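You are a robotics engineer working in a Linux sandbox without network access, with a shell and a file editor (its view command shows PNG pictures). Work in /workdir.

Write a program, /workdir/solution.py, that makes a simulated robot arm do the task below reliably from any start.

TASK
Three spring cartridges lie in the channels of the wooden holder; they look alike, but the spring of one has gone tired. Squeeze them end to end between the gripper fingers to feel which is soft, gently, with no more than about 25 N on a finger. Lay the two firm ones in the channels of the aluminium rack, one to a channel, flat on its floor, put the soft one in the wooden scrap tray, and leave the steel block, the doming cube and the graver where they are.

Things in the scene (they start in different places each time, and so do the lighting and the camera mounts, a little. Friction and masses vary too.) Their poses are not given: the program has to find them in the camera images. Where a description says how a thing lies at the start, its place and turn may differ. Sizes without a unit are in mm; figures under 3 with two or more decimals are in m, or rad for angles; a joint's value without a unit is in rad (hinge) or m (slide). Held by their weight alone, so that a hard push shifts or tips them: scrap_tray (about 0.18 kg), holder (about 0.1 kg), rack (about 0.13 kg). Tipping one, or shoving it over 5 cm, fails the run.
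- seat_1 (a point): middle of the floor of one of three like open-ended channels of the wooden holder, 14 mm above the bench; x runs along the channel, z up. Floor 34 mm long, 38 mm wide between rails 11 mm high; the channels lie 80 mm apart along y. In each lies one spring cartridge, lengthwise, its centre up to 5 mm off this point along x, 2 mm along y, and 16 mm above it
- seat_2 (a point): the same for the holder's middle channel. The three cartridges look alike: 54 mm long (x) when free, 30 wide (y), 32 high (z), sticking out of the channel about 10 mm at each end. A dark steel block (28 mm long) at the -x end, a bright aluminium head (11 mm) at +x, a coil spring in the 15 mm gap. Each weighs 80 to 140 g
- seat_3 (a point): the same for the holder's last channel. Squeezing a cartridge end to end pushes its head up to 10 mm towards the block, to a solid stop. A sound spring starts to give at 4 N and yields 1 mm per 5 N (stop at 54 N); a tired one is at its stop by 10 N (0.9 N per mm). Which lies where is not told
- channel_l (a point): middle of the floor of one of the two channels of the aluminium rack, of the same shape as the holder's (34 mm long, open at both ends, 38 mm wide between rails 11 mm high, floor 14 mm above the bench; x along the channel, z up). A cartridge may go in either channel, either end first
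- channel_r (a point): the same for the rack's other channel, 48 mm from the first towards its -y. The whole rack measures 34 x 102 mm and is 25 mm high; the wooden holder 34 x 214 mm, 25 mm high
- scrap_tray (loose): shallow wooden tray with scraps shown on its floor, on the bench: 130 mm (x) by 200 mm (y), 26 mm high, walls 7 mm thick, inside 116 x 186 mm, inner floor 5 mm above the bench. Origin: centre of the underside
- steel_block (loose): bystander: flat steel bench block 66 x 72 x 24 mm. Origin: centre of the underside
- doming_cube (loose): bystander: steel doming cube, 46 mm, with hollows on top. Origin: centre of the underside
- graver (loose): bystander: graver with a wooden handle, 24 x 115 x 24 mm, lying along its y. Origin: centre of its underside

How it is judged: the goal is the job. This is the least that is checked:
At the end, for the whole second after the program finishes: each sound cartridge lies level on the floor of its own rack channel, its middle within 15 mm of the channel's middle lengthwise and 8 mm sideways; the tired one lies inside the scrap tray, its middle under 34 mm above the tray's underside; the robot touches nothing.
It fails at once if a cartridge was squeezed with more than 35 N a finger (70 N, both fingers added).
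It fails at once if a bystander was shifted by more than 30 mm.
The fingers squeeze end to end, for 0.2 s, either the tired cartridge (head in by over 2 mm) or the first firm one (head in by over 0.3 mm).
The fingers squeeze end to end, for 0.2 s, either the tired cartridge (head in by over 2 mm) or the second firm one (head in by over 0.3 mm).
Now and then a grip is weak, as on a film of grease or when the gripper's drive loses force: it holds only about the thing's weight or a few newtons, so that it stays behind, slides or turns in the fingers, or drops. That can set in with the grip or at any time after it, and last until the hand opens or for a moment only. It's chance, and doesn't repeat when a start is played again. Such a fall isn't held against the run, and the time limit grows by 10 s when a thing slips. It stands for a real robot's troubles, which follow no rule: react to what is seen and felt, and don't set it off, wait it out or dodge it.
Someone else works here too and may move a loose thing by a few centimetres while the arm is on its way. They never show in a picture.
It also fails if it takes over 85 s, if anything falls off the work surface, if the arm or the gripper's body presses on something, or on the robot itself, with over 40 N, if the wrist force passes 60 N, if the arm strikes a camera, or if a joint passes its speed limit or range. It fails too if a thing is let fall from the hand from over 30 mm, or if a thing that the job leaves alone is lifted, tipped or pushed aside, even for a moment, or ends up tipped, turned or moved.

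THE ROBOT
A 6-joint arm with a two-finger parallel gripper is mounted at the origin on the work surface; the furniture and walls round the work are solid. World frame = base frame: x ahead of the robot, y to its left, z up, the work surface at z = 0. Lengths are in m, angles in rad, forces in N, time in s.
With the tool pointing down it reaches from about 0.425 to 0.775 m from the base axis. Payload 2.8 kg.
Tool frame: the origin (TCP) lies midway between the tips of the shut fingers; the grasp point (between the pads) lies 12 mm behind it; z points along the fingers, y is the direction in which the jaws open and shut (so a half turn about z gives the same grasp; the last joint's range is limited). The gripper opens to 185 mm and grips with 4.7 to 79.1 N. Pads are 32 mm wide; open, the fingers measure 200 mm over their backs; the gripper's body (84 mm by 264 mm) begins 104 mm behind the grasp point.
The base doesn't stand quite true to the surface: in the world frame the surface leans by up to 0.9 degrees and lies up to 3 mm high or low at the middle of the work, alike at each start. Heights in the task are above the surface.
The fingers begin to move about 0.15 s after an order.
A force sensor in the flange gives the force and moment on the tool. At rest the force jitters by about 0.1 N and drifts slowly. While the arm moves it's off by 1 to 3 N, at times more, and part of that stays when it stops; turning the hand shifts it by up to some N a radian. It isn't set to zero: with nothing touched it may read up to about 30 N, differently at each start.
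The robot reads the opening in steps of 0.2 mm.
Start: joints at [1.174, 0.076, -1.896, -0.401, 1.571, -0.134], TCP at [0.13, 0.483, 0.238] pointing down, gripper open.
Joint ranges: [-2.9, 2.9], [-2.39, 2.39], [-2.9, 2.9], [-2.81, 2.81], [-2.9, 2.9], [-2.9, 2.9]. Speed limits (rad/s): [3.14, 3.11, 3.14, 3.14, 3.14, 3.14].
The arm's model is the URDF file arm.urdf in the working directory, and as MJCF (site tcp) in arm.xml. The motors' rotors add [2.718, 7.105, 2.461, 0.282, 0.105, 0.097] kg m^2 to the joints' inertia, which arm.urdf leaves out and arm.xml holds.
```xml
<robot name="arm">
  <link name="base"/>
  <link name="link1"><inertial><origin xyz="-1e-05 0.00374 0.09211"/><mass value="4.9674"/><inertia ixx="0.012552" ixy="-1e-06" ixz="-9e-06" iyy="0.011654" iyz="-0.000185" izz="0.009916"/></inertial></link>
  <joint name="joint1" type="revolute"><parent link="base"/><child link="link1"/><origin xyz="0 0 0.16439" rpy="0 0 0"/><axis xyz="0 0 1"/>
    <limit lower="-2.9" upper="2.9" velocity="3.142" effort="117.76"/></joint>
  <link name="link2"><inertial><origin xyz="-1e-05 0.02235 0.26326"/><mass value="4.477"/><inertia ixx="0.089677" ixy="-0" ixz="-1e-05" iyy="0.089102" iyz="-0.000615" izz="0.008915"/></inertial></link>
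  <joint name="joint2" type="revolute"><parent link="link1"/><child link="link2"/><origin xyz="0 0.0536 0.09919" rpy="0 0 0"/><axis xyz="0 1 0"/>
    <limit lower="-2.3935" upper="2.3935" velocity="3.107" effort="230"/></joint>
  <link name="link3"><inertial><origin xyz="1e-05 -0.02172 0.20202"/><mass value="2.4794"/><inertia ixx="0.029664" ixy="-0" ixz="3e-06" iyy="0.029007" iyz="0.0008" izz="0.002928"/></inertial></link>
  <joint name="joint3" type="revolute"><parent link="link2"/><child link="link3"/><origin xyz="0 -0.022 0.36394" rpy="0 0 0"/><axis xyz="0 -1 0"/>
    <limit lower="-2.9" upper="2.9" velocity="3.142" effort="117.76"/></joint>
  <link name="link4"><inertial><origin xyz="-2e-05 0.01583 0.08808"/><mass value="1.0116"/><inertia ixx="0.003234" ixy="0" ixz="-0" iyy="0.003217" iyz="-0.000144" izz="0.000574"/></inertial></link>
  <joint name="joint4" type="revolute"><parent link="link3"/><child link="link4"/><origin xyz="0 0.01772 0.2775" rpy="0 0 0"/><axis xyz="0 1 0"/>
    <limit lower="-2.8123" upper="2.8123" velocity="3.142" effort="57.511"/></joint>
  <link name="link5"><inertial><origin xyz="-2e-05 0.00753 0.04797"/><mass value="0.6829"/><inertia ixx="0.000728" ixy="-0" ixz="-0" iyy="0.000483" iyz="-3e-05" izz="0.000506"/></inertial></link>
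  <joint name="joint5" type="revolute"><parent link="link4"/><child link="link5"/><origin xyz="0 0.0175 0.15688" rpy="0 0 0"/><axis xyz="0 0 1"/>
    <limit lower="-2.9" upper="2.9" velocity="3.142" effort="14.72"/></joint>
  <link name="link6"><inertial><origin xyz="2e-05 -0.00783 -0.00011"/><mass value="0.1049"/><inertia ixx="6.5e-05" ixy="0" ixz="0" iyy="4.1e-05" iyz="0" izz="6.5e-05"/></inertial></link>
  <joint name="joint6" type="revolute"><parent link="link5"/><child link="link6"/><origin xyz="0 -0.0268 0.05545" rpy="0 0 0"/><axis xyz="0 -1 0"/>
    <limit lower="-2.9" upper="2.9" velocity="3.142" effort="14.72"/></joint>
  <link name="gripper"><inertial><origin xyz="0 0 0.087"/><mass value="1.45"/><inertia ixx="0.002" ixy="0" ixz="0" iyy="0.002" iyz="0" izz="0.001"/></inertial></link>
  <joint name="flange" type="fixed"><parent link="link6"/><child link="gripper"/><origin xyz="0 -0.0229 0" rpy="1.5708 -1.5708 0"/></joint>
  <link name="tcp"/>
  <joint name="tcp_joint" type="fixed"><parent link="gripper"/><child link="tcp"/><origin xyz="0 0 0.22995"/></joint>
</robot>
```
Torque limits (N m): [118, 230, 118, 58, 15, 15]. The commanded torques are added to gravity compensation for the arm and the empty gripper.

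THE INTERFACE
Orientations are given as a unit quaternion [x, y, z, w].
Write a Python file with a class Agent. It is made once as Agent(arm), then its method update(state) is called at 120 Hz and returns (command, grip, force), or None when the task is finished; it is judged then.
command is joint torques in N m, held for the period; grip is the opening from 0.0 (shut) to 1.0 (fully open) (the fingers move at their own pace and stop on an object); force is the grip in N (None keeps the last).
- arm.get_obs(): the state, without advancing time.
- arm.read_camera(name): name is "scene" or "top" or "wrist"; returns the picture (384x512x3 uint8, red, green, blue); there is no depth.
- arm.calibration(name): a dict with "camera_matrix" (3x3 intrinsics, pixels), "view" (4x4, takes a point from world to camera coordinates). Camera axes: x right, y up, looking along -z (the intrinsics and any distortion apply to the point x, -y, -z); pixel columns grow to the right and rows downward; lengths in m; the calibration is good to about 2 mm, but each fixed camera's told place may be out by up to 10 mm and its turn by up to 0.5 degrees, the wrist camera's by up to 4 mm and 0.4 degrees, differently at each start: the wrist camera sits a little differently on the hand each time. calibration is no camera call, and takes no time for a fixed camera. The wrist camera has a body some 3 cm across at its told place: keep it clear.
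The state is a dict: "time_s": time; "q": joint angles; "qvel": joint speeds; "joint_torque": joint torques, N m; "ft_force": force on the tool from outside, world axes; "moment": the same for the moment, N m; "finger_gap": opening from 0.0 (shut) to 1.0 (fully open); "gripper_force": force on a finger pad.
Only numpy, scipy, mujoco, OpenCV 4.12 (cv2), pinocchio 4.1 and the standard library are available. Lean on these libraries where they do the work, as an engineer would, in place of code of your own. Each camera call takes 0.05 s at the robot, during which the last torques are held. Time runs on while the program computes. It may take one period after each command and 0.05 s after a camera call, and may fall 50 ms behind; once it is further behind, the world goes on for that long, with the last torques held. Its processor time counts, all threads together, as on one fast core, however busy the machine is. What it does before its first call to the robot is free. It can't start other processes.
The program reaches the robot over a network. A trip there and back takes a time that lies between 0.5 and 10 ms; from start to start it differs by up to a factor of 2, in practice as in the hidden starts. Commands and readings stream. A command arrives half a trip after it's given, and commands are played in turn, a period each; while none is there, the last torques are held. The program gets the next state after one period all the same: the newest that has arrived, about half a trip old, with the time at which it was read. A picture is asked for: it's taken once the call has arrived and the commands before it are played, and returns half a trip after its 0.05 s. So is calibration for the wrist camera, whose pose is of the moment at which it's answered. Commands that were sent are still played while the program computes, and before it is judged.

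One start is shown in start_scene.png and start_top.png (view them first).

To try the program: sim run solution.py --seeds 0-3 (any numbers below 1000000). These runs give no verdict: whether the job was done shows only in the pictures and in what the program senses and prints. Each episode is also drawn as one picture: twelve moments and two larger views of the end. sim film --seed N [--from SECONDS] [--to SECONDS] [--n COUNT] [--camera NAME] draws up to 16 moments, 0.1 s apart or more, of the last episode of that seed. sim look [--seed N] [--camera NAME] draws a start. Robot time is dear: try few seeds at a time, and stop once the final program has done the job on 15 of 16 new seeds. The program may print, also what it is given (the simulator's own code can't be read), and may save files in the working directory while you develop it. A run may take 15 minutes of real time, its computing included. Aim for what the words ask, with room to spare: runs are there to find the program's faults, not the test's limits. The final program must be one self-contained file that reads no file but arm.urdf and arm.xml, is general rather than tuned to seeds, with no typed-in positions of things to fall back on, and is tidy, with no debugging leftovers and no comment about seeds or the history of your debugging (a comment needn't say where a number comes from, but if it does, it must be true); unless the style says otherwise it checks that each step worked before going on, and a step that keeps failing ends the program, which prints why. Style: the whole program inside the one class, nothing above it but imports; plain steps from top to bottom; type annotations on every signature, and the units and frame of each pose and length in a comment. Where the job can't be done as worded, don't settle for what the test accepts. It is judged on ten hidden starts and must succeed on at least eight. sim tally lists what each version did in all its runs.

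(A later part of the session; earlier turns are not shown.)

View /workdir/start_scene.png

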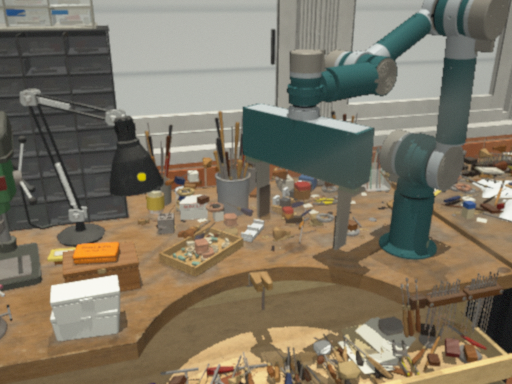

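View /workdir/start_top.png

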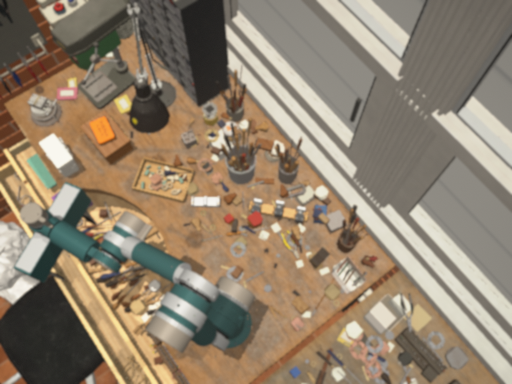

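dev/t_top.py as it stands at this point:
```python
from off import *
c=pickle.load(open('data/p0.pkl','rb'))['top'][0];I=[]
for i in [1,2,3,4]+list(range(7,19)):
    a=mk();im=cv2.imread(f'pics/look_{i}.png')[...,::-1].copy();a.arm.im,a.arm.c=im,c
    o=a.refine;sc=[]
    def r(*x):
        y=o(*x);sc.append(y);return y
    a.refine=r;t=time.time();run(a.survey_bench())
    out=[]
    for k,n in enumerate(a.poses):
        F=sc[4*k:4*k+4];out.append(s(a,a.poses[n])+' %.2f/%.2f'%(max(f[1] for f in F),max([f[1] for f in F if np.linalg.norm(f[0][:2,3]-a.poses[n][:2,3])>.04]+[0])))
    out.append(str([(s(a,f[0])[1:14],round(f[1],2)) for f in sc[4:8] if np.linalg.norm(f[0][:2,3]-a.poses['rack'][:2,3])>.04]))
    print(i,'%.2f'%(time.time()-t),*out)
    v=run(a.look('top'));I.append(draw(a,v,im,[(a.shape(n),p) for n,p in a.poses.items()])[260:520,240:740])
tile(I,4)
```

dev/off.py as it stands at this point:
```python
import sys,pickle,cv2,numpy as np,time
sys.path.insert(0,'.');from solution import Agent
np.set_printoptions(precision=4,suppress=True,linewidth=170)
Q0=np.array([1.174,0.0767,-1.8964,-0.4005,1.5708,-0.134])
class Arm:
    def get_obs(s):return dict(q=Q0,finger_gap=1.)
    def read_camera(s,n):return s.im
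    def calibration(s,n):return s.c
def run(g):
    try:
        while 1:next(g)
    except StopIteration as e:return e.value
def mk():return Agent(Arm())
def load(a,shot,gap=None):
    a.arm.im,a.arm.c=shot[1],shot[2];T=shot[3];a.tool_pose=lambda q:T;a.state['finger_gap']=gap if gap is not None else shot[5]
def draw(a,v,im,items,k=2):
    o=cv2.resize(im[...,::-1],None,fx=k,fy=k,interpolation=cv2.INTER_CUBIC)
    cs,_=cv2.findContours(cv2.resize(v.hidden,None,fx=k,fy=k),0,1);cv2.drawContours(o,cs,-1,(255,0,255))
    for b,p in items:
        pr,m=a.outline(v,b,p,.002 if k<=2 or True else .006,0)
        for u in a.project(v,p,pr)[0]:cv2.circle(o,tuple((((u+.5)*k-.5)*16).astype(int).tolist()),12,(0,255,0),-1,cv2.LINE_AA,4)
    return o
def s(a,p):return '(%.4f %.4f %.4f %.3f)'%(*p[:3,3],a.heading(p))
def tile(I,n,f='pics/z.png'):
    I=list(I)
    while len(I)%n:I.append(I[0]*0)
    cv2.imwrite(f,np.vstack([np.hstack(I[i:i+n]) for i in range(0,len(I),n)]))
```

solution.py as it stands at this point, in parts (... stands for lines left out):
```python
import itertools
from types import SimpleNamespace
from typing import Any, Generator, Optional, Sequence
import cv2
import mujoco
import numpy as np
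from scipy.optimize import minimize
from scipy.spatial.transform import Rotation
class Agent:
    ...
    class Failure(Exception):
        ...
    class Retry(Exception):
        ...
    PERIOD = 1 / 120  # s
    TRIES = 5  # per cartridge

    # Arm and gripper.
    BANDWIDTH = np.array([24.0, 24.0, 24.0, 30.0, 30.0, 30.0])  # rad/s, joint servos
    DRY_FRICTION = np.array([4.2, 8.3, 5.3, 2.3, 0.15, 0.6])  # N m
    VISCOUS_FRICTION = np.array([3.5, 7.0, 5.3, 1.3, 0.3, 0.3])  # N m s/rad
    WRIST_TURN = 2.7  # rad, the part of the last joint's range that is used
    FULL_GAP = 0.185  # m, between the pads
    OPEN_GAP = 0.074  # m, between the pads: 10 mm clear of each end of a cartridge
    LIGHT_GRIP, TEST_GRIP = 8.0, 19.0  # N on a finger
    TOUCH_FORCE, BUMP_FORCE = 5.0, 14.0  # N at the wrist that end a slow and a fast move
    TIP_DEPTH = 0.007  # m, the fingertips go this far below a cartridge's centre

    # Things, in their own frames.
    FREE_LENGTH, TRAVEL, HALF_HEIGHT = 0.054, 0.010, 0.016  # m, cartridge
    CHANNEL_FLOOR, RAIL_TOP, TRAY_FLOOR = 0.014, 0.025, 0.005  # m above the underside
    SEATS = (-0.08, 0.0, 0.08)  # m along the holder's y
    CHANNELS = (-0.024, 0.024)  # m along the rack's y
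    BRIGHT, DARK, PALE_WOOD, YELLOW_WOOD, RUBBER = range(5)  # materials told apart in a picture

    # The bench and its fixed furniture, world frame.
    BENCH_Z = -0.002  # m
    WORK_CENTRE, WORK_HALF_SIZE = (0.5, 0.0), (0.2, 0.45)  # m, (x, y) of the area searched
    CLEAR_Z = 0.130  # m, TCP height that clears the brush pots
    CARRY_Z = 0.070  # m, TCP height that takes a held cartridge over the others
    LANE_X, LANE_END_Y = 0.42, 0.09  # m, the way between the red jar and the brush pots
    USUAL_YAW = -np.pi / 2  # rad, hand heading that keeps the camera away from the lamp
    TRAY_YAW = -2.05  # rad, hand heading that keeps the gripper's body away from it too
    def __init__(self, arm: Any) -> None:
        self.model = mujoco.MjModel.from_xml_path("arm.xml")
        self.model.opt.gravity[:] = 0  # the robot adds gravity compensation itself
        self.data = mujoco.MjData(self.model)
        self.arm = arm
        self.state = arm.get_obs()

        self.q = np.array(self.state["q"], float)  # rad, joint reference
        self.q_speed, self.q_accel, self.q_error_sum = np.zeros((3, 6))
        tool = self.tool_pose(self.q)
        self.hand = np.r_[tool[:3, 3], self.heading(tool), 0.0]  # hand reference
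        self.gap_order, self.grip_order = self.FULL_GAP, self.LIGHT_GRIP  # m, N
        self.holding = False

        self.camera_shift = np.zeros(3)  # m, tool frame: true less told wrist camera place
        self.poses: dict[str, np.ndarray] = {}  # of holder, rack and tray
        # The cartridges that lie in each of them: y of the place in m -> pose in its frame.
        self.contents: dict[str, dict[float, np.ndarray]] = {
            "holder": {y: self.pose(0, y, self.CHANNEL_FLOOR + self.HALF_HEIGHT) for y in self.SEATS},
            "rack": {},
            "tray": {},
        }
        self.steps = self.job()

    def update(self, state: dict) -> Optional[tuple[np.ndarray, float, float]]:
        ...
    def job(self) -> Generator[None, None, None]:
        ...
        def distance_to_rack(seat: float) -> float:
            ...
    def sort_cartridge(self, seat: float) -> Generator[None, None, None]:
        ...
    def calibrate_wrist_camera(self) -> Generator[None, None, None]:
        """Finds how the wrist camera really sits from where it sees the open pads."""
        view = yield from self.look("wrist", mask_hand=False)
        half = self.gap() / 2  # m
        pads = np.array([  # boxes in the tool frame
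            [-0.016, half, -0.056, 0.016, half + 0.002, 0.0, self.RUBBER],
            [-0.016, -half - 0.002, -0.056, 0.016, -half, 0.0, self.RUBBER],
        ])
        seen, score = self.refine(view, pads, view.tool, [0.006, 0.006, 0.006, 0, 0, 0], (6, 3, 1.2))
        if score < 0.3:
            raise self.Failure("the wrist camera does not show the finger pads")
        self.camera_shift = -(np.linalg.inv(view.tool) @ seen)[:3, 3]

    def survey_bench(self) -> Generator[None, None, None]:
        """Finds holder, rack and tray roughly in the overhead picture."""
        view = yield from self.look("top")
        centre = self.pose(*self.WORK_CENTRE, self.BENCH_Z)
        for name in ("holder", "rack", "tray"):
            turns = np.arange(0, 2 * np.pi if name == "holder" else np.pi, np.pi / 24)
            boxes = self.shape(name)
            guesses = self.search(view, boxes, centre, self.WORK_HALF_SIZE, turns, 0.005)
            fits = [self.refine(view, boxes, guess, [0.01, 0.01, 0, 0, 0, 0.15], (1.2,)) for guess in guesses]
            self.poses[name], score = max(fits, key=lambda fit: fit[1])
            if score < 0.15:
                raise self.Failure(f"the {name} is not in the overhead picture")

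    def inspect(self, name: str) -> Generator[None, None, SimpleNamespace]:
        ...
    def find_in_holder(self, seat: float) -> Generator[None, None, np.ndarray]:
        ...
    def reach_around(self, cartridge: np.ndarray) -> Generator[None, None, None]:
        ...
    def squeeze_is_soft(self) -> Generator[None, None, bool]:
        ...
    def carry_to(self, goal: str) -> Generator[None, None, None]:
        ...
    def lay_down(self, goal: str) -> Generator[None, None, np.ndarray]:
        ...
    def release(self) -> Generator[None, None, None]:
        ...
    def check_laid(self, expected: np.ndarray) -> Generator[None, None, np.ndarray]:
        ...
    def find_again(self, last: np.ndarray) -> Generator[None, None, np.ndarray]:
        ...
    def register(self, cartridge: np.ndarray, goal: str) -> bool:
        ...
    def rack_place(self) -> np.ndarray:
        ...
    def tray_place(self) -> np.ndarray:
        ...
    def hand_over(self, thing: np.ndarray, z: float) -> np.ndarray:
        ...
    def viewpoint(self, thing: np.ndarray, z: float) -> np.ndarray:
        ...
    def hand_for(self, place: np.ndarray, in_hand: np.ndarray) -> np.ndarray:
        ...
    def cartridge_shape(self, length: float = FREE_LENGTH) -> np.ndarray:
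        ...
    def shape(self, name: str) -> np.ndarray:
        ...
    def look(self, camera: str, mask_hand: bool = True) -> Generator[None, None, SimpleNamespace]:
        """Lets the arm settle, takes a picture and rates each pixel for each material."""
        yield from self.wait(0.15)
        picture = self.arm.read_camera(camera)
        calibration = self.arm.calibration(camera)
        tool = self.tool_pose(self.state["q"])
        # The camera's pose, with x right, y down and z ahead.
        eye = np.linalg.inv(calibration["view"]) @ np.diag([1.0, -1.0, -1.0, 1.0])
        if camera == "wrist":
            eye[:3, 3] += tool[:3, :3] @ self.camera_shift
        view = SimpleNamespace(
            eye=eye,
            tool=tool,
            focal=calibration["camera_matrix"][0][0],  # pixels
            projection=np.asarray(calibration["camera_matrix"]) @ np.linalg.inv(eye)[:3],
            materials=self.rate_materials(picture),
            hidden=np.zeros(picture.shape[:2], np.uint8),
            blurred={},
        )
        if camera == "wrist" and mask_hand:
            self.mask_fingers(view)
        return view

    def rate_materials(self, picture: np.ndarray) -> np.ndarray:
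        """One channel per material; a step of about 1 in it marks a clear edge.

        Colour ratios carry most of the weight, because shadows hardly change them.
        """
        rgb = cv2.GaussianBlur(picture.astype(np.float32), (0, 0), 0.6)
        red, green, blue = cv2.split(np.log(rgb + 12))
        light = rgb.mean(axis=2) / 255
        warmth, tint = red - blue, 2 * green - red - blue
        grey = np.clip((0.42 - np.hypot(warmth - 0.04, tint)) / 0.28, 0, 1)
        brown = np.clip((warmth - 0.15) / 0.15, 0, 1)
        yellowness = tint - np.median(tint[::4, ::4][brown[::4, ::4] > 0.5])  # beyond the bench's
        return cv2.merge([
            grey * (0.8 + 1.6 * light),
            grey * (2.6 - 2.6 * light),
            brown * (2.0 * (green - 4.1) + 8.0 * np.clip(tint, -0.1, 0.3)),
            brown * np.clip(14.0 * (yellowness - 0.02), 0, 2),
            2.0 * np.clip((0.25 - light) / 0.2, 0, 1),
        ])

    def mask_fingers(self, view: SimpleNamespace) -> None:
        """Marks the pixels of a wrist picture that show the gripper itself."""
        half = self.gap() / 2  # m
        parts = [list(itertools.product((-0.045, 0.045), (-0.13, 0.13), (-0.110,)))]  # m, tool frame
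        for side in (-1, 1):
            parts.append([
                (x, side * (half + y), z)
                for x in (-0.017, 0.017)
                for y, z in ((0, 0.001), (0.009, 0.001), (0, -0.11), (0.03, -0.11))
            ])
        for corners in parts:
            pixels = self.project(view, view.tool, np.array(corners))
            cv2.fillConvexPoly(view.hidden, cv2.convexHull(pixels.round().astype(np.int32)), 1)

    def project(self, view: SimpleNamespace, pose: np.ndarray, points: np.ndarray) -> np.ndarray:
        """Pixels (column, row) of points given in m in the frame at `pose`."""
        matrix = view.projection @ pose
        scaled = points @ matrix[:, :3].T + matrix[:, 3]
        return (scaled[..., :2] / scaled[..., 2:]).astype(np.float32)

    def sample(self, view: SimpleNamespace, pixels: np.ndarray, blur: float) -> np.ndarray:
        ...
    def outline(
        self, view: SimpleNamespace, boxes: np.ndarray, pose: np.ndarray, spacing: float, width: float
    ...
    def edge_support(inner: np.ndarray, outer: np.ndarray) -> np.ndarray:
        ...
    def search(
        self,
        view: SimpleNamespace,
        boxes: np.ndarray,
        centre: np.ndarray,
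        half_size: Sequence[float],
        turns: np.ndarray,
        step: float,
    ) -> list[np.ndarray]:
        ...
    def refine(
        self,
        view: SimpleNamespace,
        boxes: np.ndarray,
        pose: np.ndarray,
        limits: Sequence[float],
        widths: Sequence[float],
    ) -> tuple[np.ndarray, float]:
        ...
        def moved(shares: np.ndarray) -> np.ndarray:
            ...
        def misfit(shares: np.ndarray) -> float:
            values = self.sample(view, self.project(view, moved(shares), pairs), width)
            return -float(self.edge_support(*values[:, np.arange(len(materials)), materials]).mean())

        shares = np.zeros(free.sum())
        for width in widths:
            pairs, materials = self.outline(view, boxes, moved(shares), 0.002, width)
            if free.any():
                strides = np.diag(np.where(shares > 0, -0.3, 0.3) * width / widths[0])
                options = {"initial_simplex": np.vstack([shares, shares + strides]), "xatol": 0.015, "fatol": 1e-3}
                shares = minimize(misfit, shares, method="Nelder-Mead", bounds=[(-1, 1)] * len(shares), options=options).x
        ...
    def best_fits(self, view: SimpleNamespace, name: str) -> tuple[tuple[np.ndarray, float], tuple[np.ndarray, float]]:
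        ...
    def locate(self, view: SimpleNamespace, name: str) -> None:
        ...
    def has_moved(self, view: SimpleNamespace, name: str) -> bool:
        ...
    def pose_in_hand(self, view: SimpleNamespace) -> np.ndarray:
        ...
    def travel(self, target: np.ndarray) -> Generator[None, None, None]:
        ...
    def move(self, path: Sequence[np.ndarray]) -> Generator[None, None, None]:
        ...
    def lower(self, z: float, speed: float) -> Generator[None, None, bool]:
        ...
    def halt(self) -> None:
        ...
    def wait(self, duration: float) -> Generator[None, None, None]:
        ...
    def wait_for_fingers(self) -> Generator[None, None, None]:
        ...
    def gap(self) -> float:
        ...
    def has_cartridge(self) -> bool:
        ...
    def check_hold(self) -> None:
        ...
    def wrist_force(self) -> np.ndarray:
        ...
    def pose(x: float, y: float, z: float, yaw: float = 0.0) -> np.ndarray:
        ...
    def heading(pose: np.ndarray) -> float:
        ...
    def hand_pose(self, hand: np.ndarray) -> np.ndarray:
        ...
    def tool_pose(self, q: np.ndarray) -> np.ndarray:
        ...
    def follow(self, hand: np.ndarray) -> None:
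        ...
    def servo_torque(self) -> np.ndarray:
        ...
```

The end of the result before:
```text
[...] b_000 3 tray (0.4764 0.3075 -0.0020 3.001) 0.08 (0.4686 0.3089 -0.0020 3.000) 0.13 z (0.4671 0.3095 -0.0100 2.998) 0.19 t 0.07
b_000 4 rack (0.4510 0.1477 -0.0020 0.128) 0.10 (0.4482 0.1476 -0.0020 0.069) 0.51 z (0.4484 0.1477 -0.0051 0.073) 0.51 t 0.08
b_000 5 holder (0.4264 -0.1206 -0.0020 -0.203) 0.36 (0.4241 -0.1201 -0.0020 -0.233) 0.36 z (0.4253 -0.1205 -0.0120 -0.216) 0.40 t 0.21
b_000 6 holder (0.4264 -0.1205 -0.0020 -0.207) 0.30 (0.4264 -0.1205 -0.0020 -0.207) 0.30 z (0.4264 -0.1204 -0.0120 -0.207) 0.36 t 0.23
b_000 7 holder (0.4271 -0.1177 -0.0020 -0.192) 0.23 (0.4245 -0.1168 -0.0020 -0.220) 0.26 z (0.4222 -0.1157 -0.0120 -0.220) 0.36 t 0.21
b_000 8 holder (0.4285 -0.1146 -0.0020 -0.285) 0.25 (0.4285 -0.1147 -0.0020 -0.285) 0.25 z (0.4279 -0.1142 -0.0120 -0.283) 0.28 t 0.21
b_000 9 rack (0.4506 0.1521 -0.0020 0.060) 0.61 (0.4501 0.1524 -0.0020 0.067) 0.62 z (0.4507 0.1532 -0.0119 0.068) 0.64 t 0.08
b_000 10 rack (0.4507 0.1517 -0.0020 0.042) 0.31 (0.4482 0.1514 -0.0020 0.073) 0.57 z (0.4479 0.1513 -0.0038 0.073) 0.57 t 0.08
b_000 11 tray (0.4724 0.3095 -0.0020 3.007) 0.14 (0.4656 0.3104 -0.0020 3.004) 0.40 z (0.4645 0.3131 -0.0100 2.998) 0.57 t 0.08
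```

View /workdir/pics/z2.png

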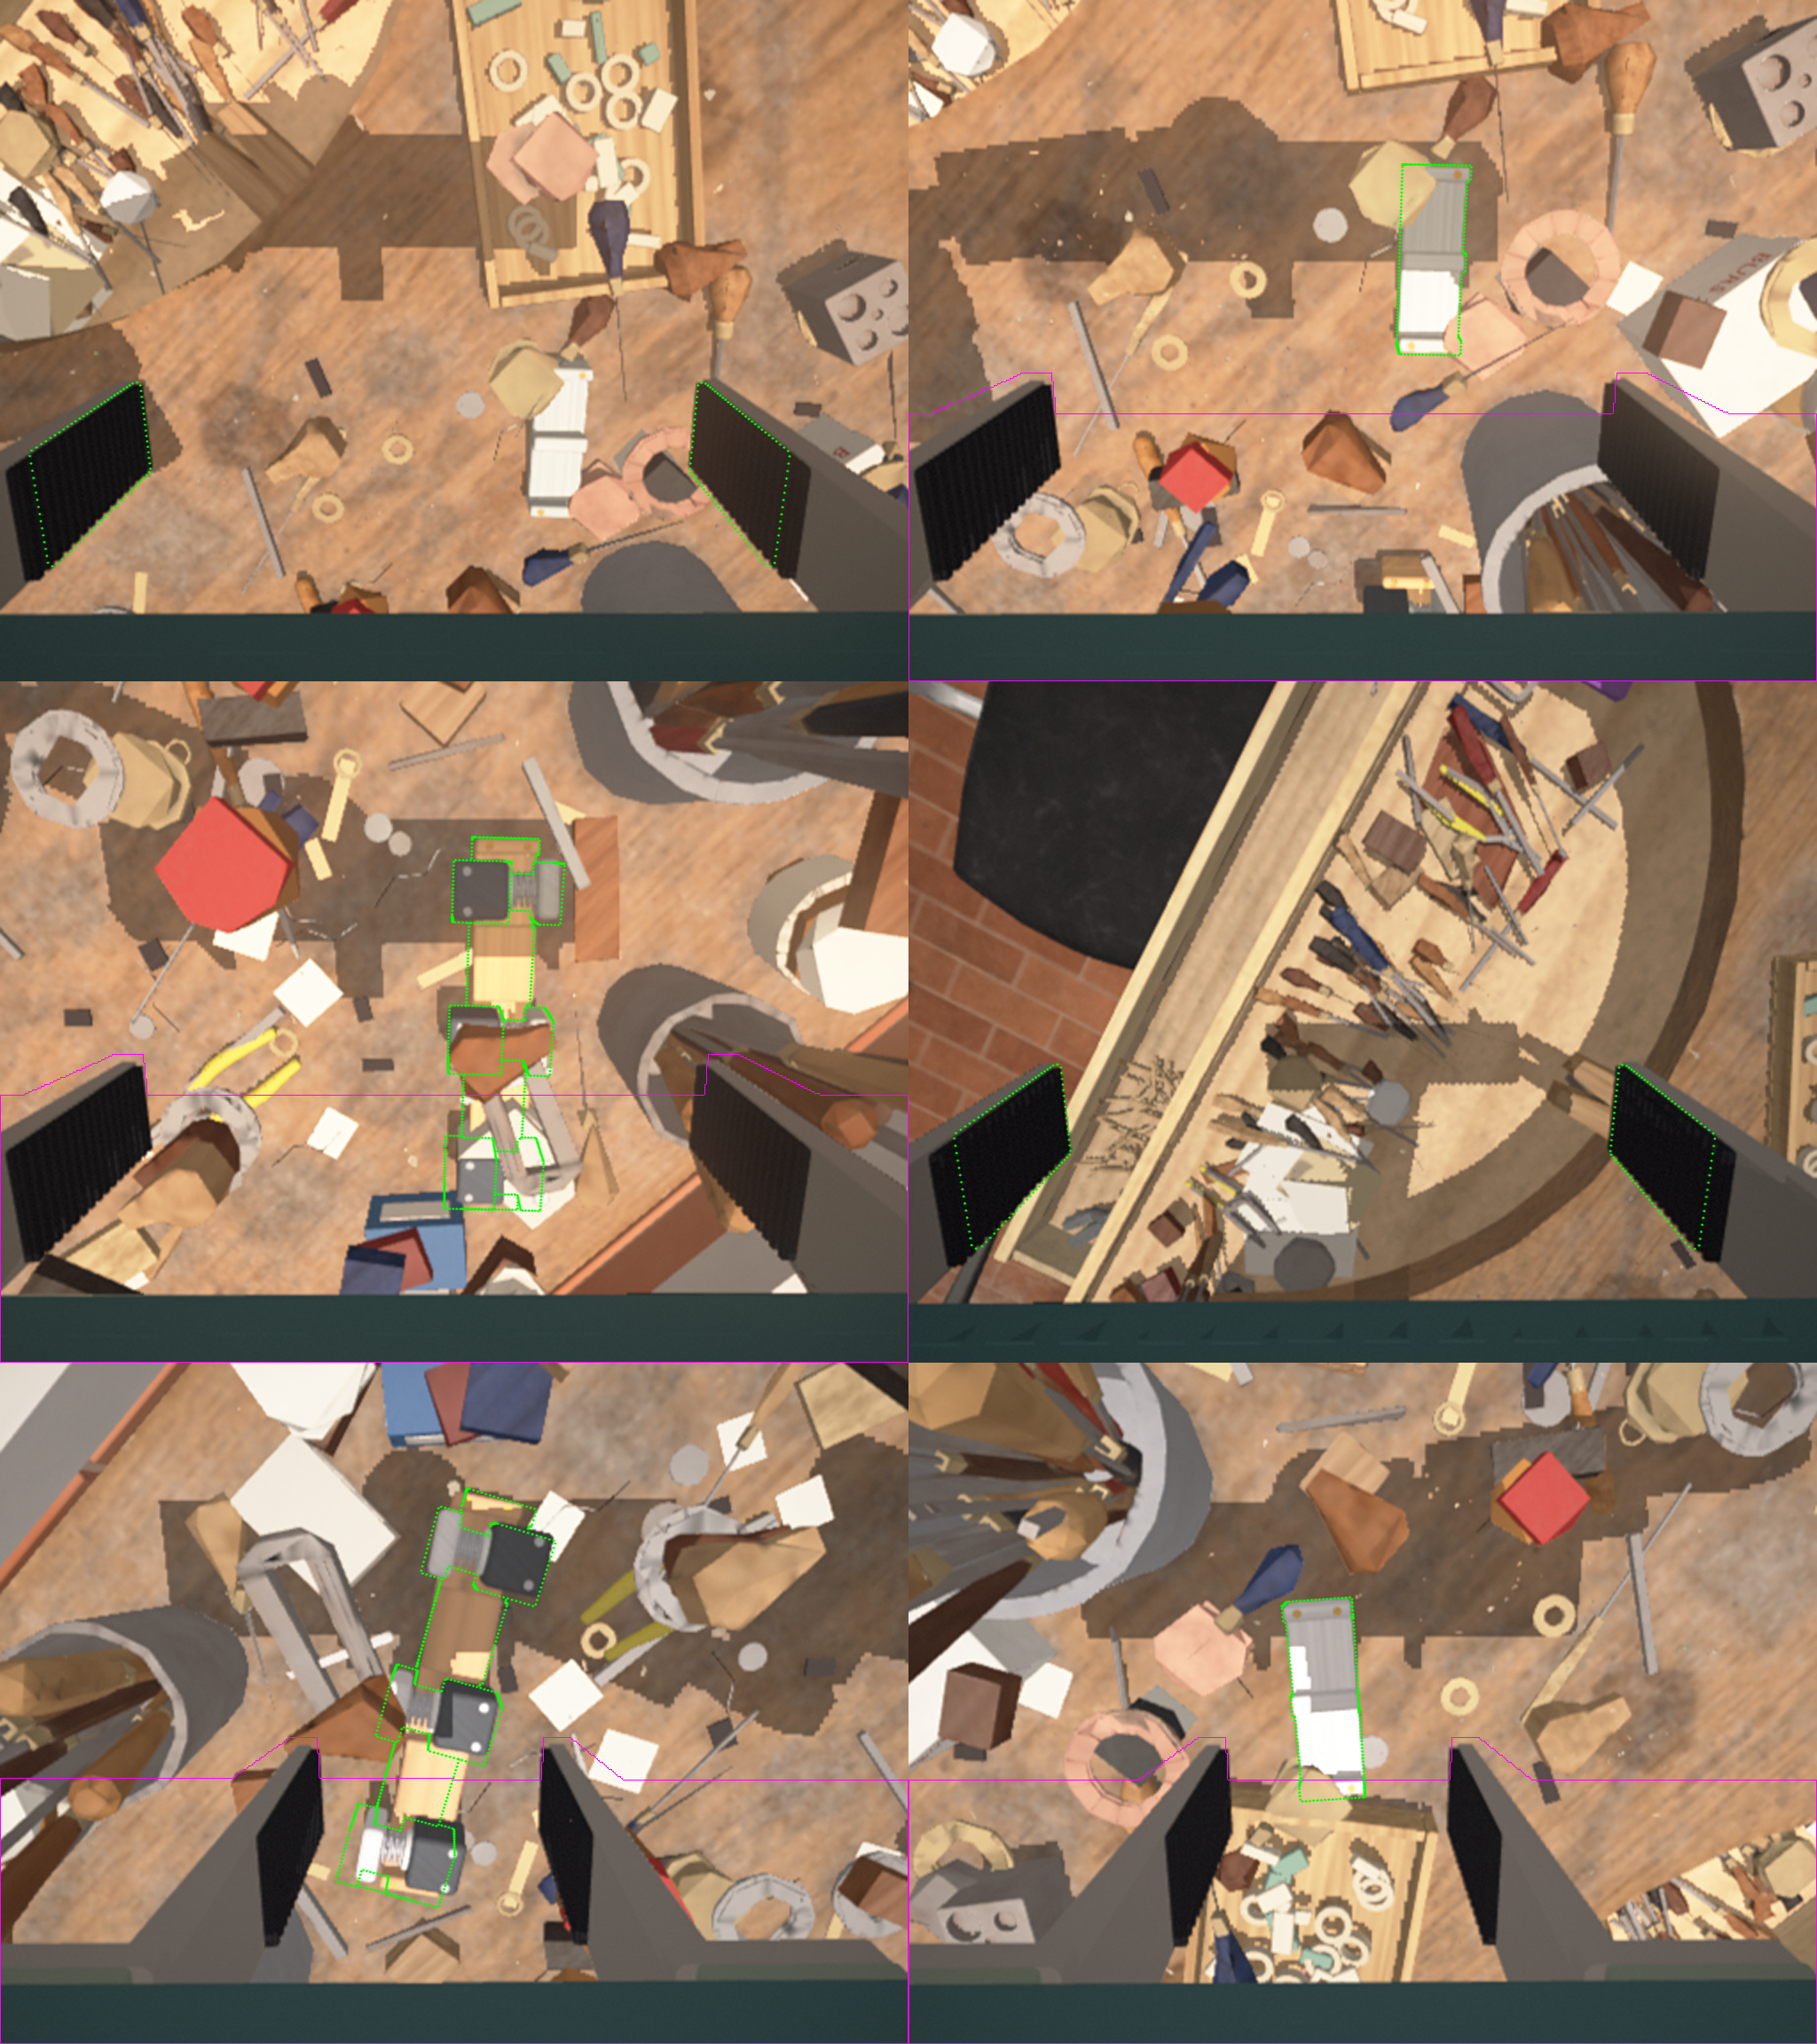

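```bash
cd /workdir; cat > dev/ba.py <<'E'
from off import *
from scipy.optimize import least_squares
from scipy.spatial.transform import Rotation as Rot
import itertools
D=np.diag([1.,-1,-1,1]);out={}
for f in ('b_000','a_000'):
    sh=pickle.load(open(f'data/{f}.pkl','rb'))[0];W=[x for x in sh if x[0]=='wrist']
    if f[0]=='b':W=W[1:]
    K=W[0][2]['camera_matrix'];print(K.ravel());M=np.linalg.inv(W[0][3])@np.linalg.inv(W[0][2]['view'])@D
    T=[np.linalg.inv(w[2]['view'])@D@np.linalg.inv(M) for w in W]
    sift=cv2.SIFT_create(contrastThreshold=.015,enable_precise_upscale=True);m=np.zeros((384,512),'u1');m[:210]=255;m[:320,215:295]=255
    F=[sift.detectAndCompute(cv2.cvtColor(w[1],cv2.COLOR_RGB2GRAY),m) for w in W];R=[]
    for i,j in itertools.combinations(range(len(W)),2):
        for a,b in cv2.BFMatcher().knnMatch(F[i][1],F[j][1],k=2):
            if a.distance<.65*b.distance:R.append((i,j,*F[i][0][a.queryIdx].pt,*F[j][0][a.trainIdx].pt))
    R=np.array(R);I,J=R[:,0].astype(int),R[:,1].astype(int);T=np.array(T)
    def mount(p):
        X=M.copy();X[:2,3]+=p[:2];X[:3,:3]=M[:3,:3]@Rot.from_rotvec(p[2:5]).as_matrix();return X
    def res(p,pts=False):
        E=T@mount(p);o=[]
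        for I_,uv in((I,R[:,2:4]),(J,R[:,4:6])):
            x=(uv-K[:2,2])/(K[0,0]*(1+p[5]));x=x*(1+p[6]*(x**2).sum(1,keepdims=True));d=np.einsum('nij,nj->ni',E[I_,:3,:3],np.c_[x,np.ones(len(x))]);o+=[E[I_,:3,3],d/np.linalg.norm(d,axis=1,keepdims=True)]
        n=np.cross(o[1],o[3]);nn=np.linalg.norm(n,axis=1)
        if pts:
            t=(np.cross(o[2]-o[0],o[3])*n).sum(1)/nn**2;return o[0]+o[1]*t[:,None],nn
        return ((o[2]-o[0])*n).sum(1)/np.maximum(nn,.1)*1e3
    for mask in ([1,1,1,1,1,0,0],[1,1,1,1,1,1,0],[1]*7):
        mask=np.array(mask);s_=least_squares(lambda p:np.r_[res(p*mask),p],np.zeros(7),loss='cauchy',f_scale=.3,x_scale=.001)
        P,nn=res(s_.x,True);k=(abs(s_.fun[:-7])<.5)&(nn>.2)&(P[:,2]>-.02)&(P[:,2]<.008)
        A=np.c_[np.ones(k.sum()),P[k,0]-.45,P[k,1]];pl=least_squares(lambda c:A@c-P[k,2],[-.005,0,0],loss='cauchy',f_scale=.0007).x
        print(f,len(R),s_.x*1e3,np.median(abs(s_.fun)),'plane',pl,k.sum(),'at touch',pl@[1,-.08,.2])
    out[f]=(mount(s_.x),s_.x)
pickle.dump(out,open('data/ba.pkl','wb'))
E
python dev/ba.py
```

```text
[368.7971   0.     251.7201   0.     368.7971 191.0432   0.       0.       1.    ]
b_000 1813 [ 2.5671 -1.157   1.1828  5.3987  3.4775  0.      0.    ] 0.13284507179840988 plane [-0.002   0.0117  0.001 ] 677 at touch -0.002701166317857522
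b_000 1813 [ 2.5671 -1.157   1.1829  5.3987  3.4776 -0.0007  0.    ] 0.132852758463127 plane [-0.002   0.0117  0.001 ] 677 at touch -0.002700970885266421
b_000 1813 [ 2.5588 -1.1559  1.1661  5.3954  3.484  -0.1015  0.2738] 0.13262815166779554 plane [-0.0019  0.0117  0.001 ] 677 at touch -0.0026376317891688866
[368.7971   0.     251.7201   0.     368.7971 191.0432   0.       0.       1.    ]
a_000 1389 [2.0227 3.2426 1.3828 1.7629 2.6696 0.     0.    ] 0.07757509399435605 plane [-0.0025  0.0125  0.001 ] 350 at touch -0.0033289279383750944
a_000 1389 [2.0603 3.2083 1.5076 1.8389 2.6831 1.0543 0.    ] 0.0773189894195492 plane [-0.0029  0.0126  0.001 ] 352 at touch -0.0037178892825129916
a_000 1389 [2.0472 3.2096 1.4512 1.8374 2.6797 0.8003 0.5402] 0.07770841842354674 plane [-0.0028  0.0126  0.001 ] 350 at touch -0.003567695537993151
```

```bash
cd /workdir; python - <<'E'
s=open('solution.py').read()
a=s.index("        parts = [list(itertools");b=s.index("    def project(")
s=s[:a]+'''        view.hidden[320:] = 1  # the gripper's body fills these rows
        for side in (-1, 1):
            corners = [  # m, tool frame
                (x, side * (half + y), z)
                for x in (-0.017, 0.017)
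                for y, z in ((0, 0.0), (0.009, 0.0), (0, -0.11), (0.03, -0.11))
            ]
            pixels = self.project(view, view.tool, np.array(corners))
            cv2.fillConvexPoly(view.hidden, cv2.convexHull(pixels.round().astype(np.int32)), 1)

'''+s[b:]
open('solution.py','w').write(s)
E
cat > dev/t_pad.py <<'E'
from off import *
from scipy.optimize import minimize
ba=pickle.load(open('data/ba.pkl','rb'));D=np.diag([1.,-1,-1,1]);I=[]
for f,gaps in(('a_000',[1]*8),('b_000',[1,1]+[.4]*10)):
    sh=pickle.load(open(f'data/{f}.pkl','rb'))[0];a=mk();W=[x for x in sh if x[0]=='wrist']
    def ld(w,g):
        M=np.linalg.inv(W[1][3])@np.linalg.inv(W[1][2]['view'])@D;T=np.linalg.inv(w[2]['view'])@D@np.linalg.inv(M)
        c=dict(w[2],view=np.linalg.inv(T@ba[f][0]@D));load(a,(0,w[1],c,T),g)
    for k in (0,1,2,4,6):
        ld(W[k],gaps[k]);v=run(a.look('wrist',False));h=gaps[k]*.0925
        def bx(p):
            p=p/1e3;return np.array([[p[0],h+p[2],p[4],p[1],h+p[3],p[5],4],[p[0],-h-p[3],p[4],p[1],-h-p[2],p[5],4]])
        p=np.array([-16,16,0,2,-66,0.])
        for w in (3,1.2):
            r=minimize(lambda p:-a.refine(v,bx(p),v.tool,[0]*6,(w,))[1],p,method='Nelder-Mead',options=dict(initial_simplex=np.vstack([p,p+np.eye(6)*w/2])));p=r.x
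        print(f,k,p,-r.fun)
        if k in(0,2):I.append(draw(a,v,W[k][1],[(bx(p),v.tool)],3)[600:1050])
    load(a,sh[0],1);run(a.survey_bench());P=dict(a.poses)
    for k,(w,g) in enumerate(zip(W,gaps)):
        ld(w,g);v=run(a.look('wrist'))
        for n in P:
            if np.linalg.norm(P[n][:2,3]-v.eye[:2,3])<.13:
                a.poses[n]=P[n];ne,be=a.best_fits(v,n)
                z=a.refine(v,a.shape(n),be[0],[.003,.003,.015,0,0,.03],(2,1.2))
                print(f,k,n,s(a,be[0]),'%.2f'%be[1],'z',s(a,z[0]),'%.2f'%z[1])
tile(I,1)
E
OMP_NUM_THREADS=1 python dev/t_pad.py
```

View /workdir/pics/z.png

```text
a_000 0 [-14.9542  14.1128   0.6802   3.5265 -65.5928  -0.805 ] 0.7294537425041199
a_000 1 [-15.0886  14.0101   0.8037   3.5218 -65.5436  -0.682 ] 0.6373670101165771
a_000 2 [-14.6394  14.3207   0.3782   3.2188 -65.982   -1.5066] 0.7584520578384399
a_000 4 [-14.7672  14.2111   0.4555   3.3672 -65.7038  -1.3291] 0.7423920035362244
a_000 6 [-15.2376  13.8291   0.9225   3.771  -65.1467  -0.3393] 0.6705965995788574
a_000 0 tray (0.4869 0.3625 -0.0020 0.132) 0.39 z (0.4877 0.3617 -0.0061 0.131) 0.41
a_000 1 rack (0.4822 0.1658 -0.0020 3.120) 0.59 z (0.4823 0.1658 -0.0025 3.120) 0.59
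a_000 2 holder (0.4721 -0.1356 -0.0020 0.007) 0.34 z (0.4722 -0.1358 -0.0035 0.005) 0.34
a_000 3 holder (0.4722 -0.1359 -0.0020 0.009) 0.29 z (0.4731 -0.1360 -0.0113 0.005) 0.32
a_000 4 holder (0.4721 -0.1359 -0.0020 0.004) 0.34 z (0.4723 -0.1359 -0.0048 0.003) 0.35
a_000 5 holder (0.4659 -0.1360 -0.0020 -0.061) 0.31 z (0.4668 -0.1358 -0.0043 -0.047) 0.32
a_000 6 rack (0.4822 0.1656 -0.0020 3.120) 0.65 z (0.4821 0.1656 -0.0023 3.119) 0.65
a_000 7 rack (0.4823 0.1654 -0.0020 3.114) 0.61 z (0.4820 0.1643 -0.0051 3.114) 0.61
a_000 7 tray (0.4865 0.3617 -0.0020 0.135) 0.59 z (0.4863 0.3622 -0.0043 0.134) 0.62
b_000 0 [-15.5254  13.9402   0.8573   3.8556 -65.8009  -0.8093] 0.8939002156257629
b_000 1 [-15.5995  13.7522   1.1339   3.9778 -65.581   -0.4471] 0.8808707594871521
b_000 2 [-15.5626  14.0289   0.3379   2.9379 -65.9875  -1.0761] 0.838447093963623
b_000 4 [-15.0015  14.1324   0.3267   2.8356 -66.1682  -1.4446] 0.818814218044281
b_000 6 [-15.0932  13.6311   0.2888   3.1008 -65.7539  -2.1454] 0.8204384446144104
b_000 1 tray (0.4679 0.3112 -0.0020 2.995) 0.50 z (0.4681 0.3114 -0.0046 2.996) 0.52
b_000 2 rack (0.4498 0.1499 -0.0020 0.067) 0.70 z (0.4499 0.1500 -0.0013 0.066) 0.70
b_000 2 tray (0.4677 0.3119 -0.0020 2.996) 0.25 z (0.4679 0.3119 -0.0048 2.995) 0.26
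b_000 3 rack (0.4498 0.1501 -0.0020 0.067) 0.71 z (0.4498 0.1502 -0.0013 0.068) 0.72
b_000 3 tray (0.4679 0.3120 -0.0020 2.995) 0.18 z (0.4680 0.3121 -0.0041 2.995) 0.19
b_000 4 rack (0.4496 0.1503 -0.0020 0.075) 0.51 z (0.4505 0.1504 -0.0107 0.077) 0.51
b_000 5 holder (0.4240 -0.1170 -0.0020 -0.244) 0.46 z (0.4239 -0.1174 -0.0052 -0.244) 0.48
b_000 6 holder (0.4235 -0.1170 -0.0020 -0.249) 0.38 z (0.4235 -0.1171 -0.0053 -0.248) 0.39
b_000 7 holder (0.4243 -0.1166 -0.0020 -0.241) 0.33 z (0.4234 -0.1163 -0.0075 -0.238) 0.36
b_000 8 holder (0.4237 -0.1167 -0.0020 -0.249) 0.39 z (0.4237 -0.1167 -0.0025 -0.249) 0.39
b_000 9 rack (0.4496 0.1502 -0.0020 0.066) 0.73 z (0.4496 0.1501 -0.0011 0.066) 0.73
b_000 10 rack (0.4498 0.1501 -0.0020 0.067) 0.57 z (0.4507 0.1505 0.0021 0.068) 0.57
b_000 11 tray (0.4677 0.3115 -0.0020 2.996) 0.56 z (0.4674 0.3118 -0.0043 2.996) 0.58
```

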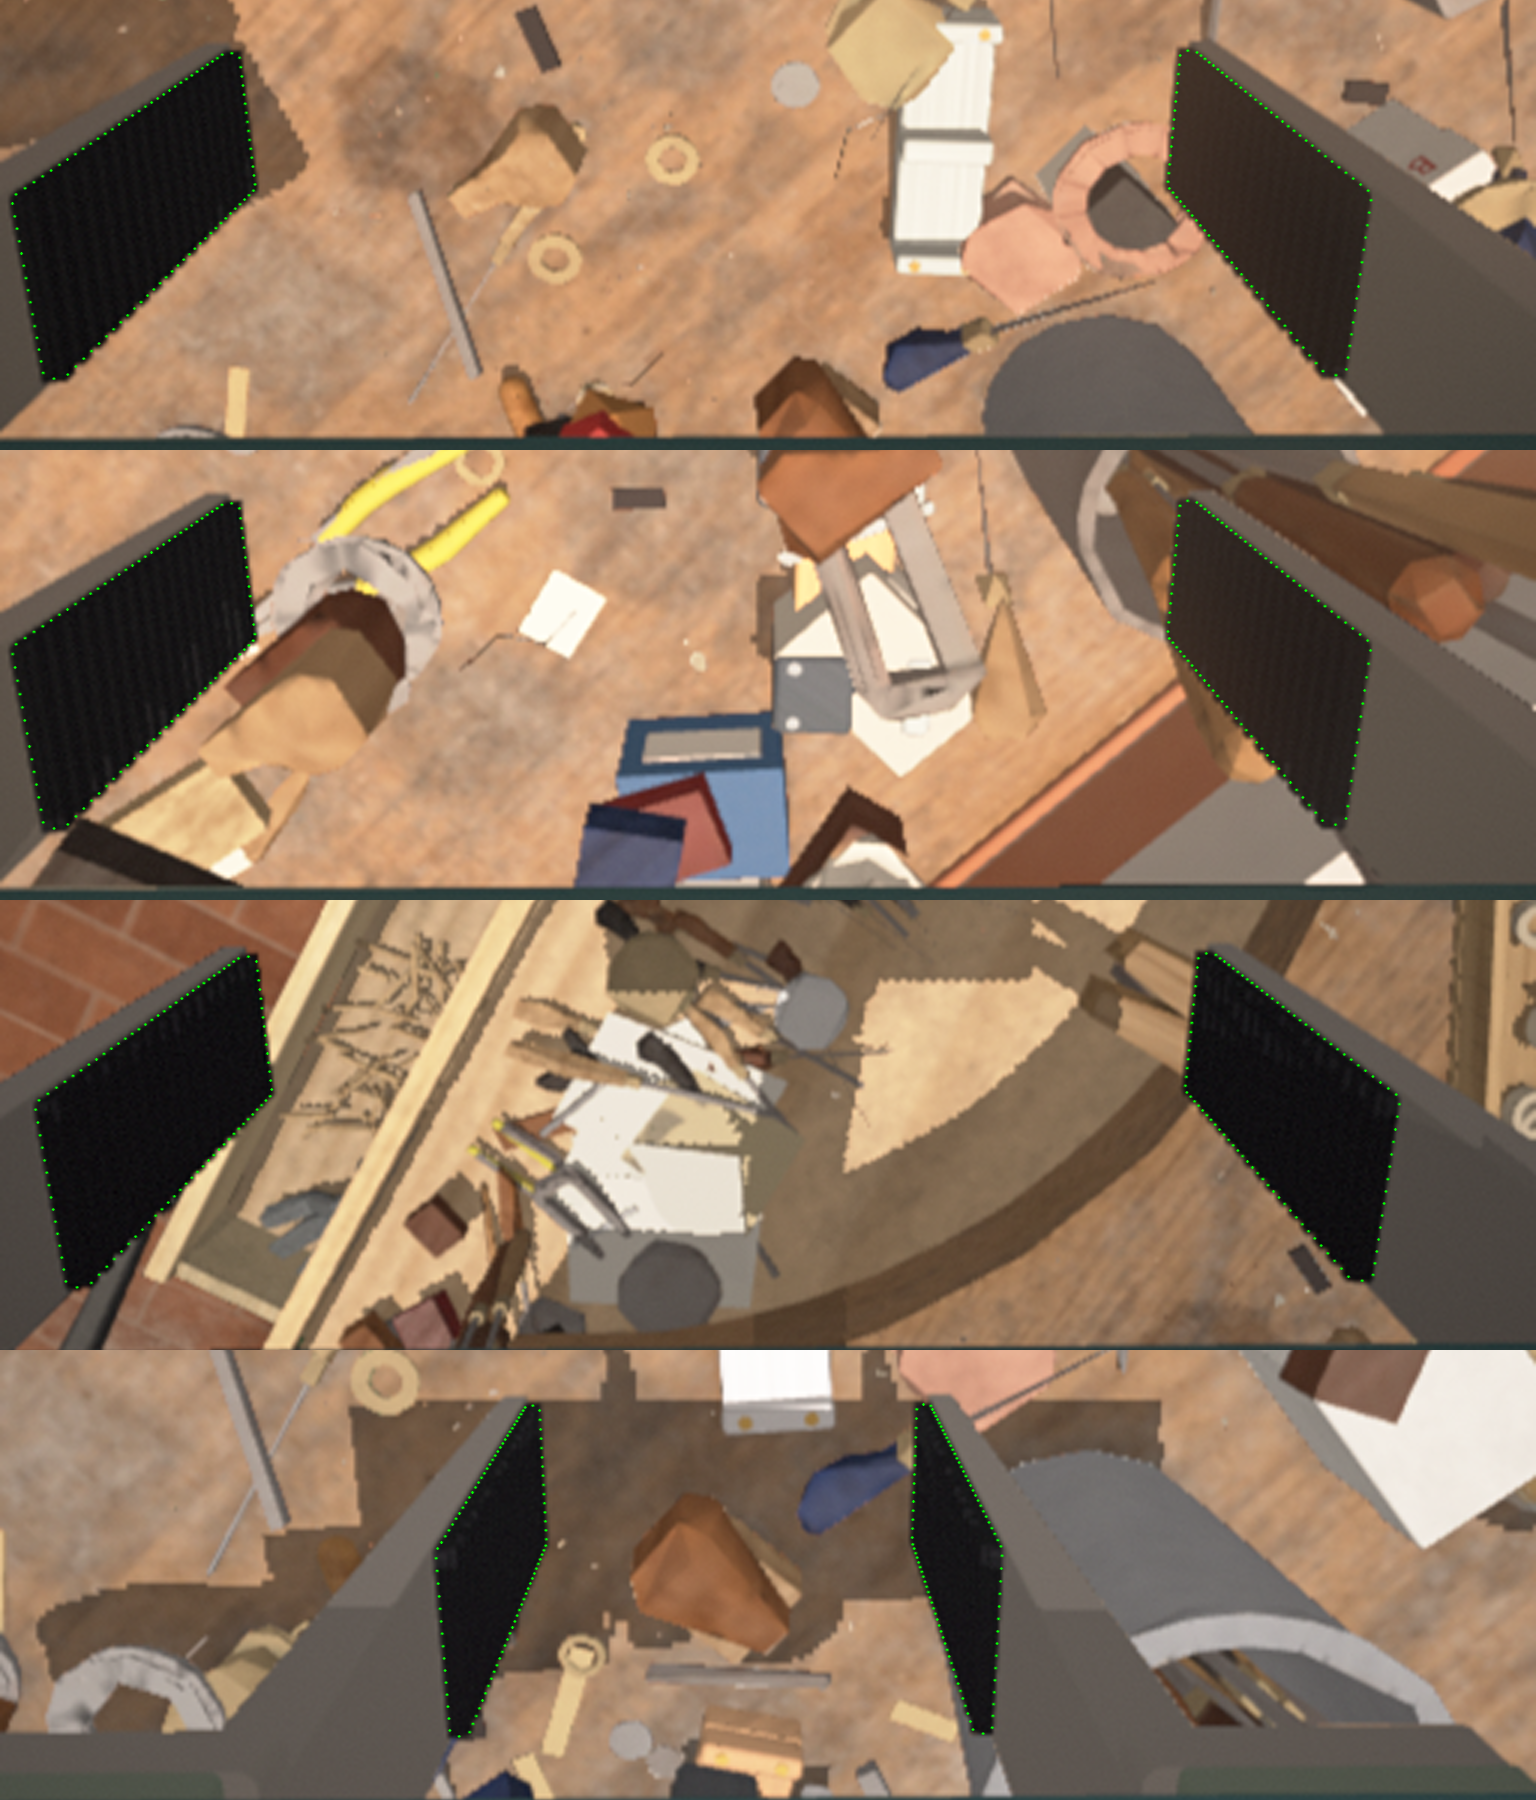

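```bash
cd /workdir; python - <<'E'
s=open('solution.py').read()
def rep(a,b):
    global s
    assert s.count(a)==1,a
    s=s.replace(a,b)
rep("""            [-0.016, half, -0.056, 0.016, half + 0.002, 0.0, self.RUBBER],
            [-0.016, -half - 0.002, -0.056, 0.016, -half, 0.0, self.RUBBER],
""","""            [-0.0153, half + 0.0006, -0.0658, 0.0141, half + 0.0036, -0.0007, self.RUBBER],
            [-0.0153, -half - 0.0036, -0.0658, 0.0141, -half - 0.0006, -0.0007, self.RUBBER],
""")
rep("# boxes in the tool frame","# the black rubber of the pads, as boxes in the tool frame")
rep("[0.006, 0.006, 0.006, 0, 0, 0], (6, 3, 1.2))","[0.008, 0.008, 0.008, 0, 0, 0.015], (8, 4, 2, 1.2))")
rep("self.camera_shift = -(np.linalg.inv(view.tool) @ seen)[:3, 3]","self.camera_fix = np.linalg.inv(seen) @ view.tool")
rep("self.camera_shift = np.zeros(3)  # m, tool frame: true less told wrist camera place","self.camera_fix = np.eye(4)  # tool frame: from the wrist camera's told pose to its true one")
rep("eye[:3, 3] += tool[:3, :3] @ self.camera_shift","eye = tool @ self.camera_fix @ np.linalg.inv(tool) @ eye")
rep("(0.25 - light) / 0.2","(0.28 - light) / 0.22")
rep("BENCH_Z = -0.002  # m","BENCH_Z = -0.0015  # m, within a millimetre where the things stand")
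rep("OPEN_GAP = 0.074  # m, between the pads: 10 mm","OPEN_GAP = 0.078  # m, between the pads: 12 mm")
rep("""        view = yield from self.look("top")
""","""        view = yield from self.look("top")
        view.materials *= GAIN
""")
open('solution.py','w').write(s)
E
for g in 1 0.5 0.25; do sed "s/GAIN/$g/" solution.py > dev/solution.py; sed -i "s/sys.path.insert(0,'.');/sys.path.append('.');/" dev/off.py; echo $g; OMP_NUM_THREADS=1 python dev/t_top.py | sed -E 's/\([-0-9. ]*\) //g'; done; rm dev/solution.py
```

```text
1
1 0.73 0.62/0.44 0.72/0.52 0.56/0.00 [('0.5052 -0.239', 0.52), ('0.4366 -0.039', 0.48), ('0.4798 -0.211', 0.49)]
2 0.76 0.48/0.30 0.60/0.50 0.59/0.00 [('0.5324 -0.219', 0.5), ('0.4669 -0.293', 0.34)]
3 0.74 0.61/0.37 0.76/0.56 0.52/0.30 [('0.5234 -0.226', 0.56), ('0.5019 -0.202', 0.49)]
4 0.68 0.58/0.43 0.78/0.48 0.58/0.34 [('0.5091 -0.241', 0.48), ('0.3549 -0.076', 0.48)]
7 0.78 0.60/0.37 0.84/0.54 0.61/0.34 [('0.4995 -0.219', 0.54), ('0.3300 -0.069', 0.5)]
8 0.86 0.61/0.42 0.61/0.57 0.57/0.36 [('0.5118 -0.221', 0.57), ('0.4901 -0.260', 0.53)]
9 0.68 0.55/0.40 0.73/0.47 0.55/0.32 [('0.3647 -0.059', 0.47)]
10 0.76 0.55/0.36 0.69/0.54 0.61/0.00 [('0.3594 -0.060', 0.5), ('0.5112 -0.178', 0.49), ('0.5381 -0.205', 0.54)]
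11 0.81 0.66/0.45 0.85/0.60 0.64/0.39 [('0.4068 -0.116', 0.6), ('0.5193 -0.215', 0.59)]
12 0.69 0.63/0.48 0.66/0.51 0.55/0.00 [('0.3498 -0.080', 0.49), ('0.5086 -0.237', 0.51)]
13 0.69 0.59/0.42 0.77/0.56 0.47/0.00 [('0.5212 -0.200', 0.56), ('0.5058 -0.240', 0.48), ('0.6423 0.1706', 0.46)]
14 0.78 0.59/0.43 0.81/0.51 0.54/0.33 [('0.4971 -0.228', 0.51), ('0.4793 -0.246', 0.48)]
15 0.89 0.62/0.40 0.71/0.55 0.57/0.00 [('0.5023 -0.216', 0.55), ('0.4802 -0.191', 0.53)]
16 0.75 0.60/0.38 0.75/0.51 0.56/0.00 [('0.5311 -0.233', 0.51), ('0.3684 -0.075', 0.47), ('0.5183 -0.284', 0.48)]
17 0.80 0.60/0.41 0.65/0.48 0.56/0.35 [('0.4903 -0.239', 0.48), ('0.5158 -0.225', 0.43)]
18 0.85 0.56/0.41 0.81/0.55 0.56/0.31 [('0.5103 -0.231', 0.55), ('0.6920 0.1137', 0.47)]
0.5
1 0.85 0.37/0.27 0.47/0.30 0.32/0.00 [('0.4355 -0.039', 0.29), ('0.5053 -0.240', 0.3)]
2 0.70 0.29/0.18 0.37/0.29 0.34/0.00 [('0.5322 -0.220', 0.29)]
3 0.71 0.39/0.23 0.49/0.34 0.29/0.17 [('0.5241 -0.227', 0.34)]
4 0.73 0.35/0.26 0.52/0.29 0.33/0.19 [('0.5092 -0.240', 0.29), ('0.3553 -0.076', 0.29)]
7 0.74 0.38/0.23 0.57/0.34 0.35/0.19 [('0.4996 -0.219', 0.34)]
8 0.81 0.39/0.27 0.40/0.34 0.33/0.20 [('0.5116 -0.221', 0.34), ('0.5225 -0.223', 0.29)]
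9 0.74 0.33/0.24 0.46/0.34 0.31/0.16 [('0.2930 0.4522', 0.34)]
10 0.78 0.33/0.21 0.46/0.33 0.35/0.00 [('0.3597 -0.060', 0.3), ('0.5375 -0.206', 0.33)]
11 0.90 0.42/0.29 0.58/0.39 0.37/0.22 [('0.4075 -0.116', 0.39), ('0.5194 -0.217', 0.36)]
12 0.90 0.39/0.29 0.43/0.30 0.31/0.00 [('0.3499 -0.080', 0.3)]
13 0.78 0.35/0.24 0.51/0.33 0.26/0.00 [('0.5207 -0.201', 0.33)]
14 0.72 0.36/0.26 0.53/0.27 0.31/0.19 [('0.4846 -0.239', 0.27)]
15 0.73 0.38/0.24 0.47/0.34 0.32/0.00 [('0.5027 -0.217', 0.34)]
16 0.69 0.36/0.23 0.49/0.30 0.31/0.00 [('0.5316 -0.234', 0.3), ('0.3685 -0.075', 0.28)]
17 0.86 0.37/0.25 0.43/0.29 0.32/0.20 [('0.4908 -0.238', 0.29)]
18 0.87 0.34/0.25 0.54/0.33 0.32/0.17 [('0.5102 -0.232', 0.33)]
0.25
1 0.69 0.20/0.14 0.26/0.16 0.16/0.00 [('0.4355 -0.039', 0.16), ('0.5056 -0.241', 0.16)]
2 0.68 0.15/0.10 0.20/0.15 0.18/0.00 [('0.5327 -0.220', 0.15)]
3 0.78 0.21/0.12 0.27/0.19 0.15/0.09 [('0.5244 -0.227', 0.19)]
4 0.75 0.19/0.14 0.28/0.16 0.17/0.10 [('0.5094 -0.240', 0.16)]
7 0.77 0.21/0.12 0.32/0.18 0.18/0.10 [('0.4996 -0.219', 0.18)]
8 0.82 0.22/0.15 0.22/0.18 0.17/0.10 [('0.5121 -0.222', 0.18), ('0.5239 -0.223', 0.15)]
9 0.76 0.18/0.13 0.25/0.18 0.16/0.09 [('0.2929 0.4519', 0.18)]
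10 0.79 0.18/0.12 0.25/0.16 0.18/0.00 [('0.3597 -0.060', 0.16)]
11 0.79 0.23/0.16 0.33/0.21 0.20/0.10 [('0.4073 -0.116', 0.21), ('0.5188 -0.217', 0.19)]
12 0.85 0.21/0.16 0.24/0.16 0.16/0.00 [('0.3501 -0.080', 0.16)]
Traceback (most recent call last):
  File "/workdir/dev/t_top.py", line 8, in <module>
    a.refine=r;t=time.time();run(a.survey_bench())
                             ~~~^^^^^^^^^^^^^^^^^^
  File "/workdir/dev/off.py", line 11, in run
    while 1:next(g)
            ~~~~^^^
  File "/workdir/dev/solution.py", line 158, in survey_bench
    raise self.Failure(f"the {name} is not in the overhead picture")
solution.Agent.Failure: the tray is not in the overhead picture
```

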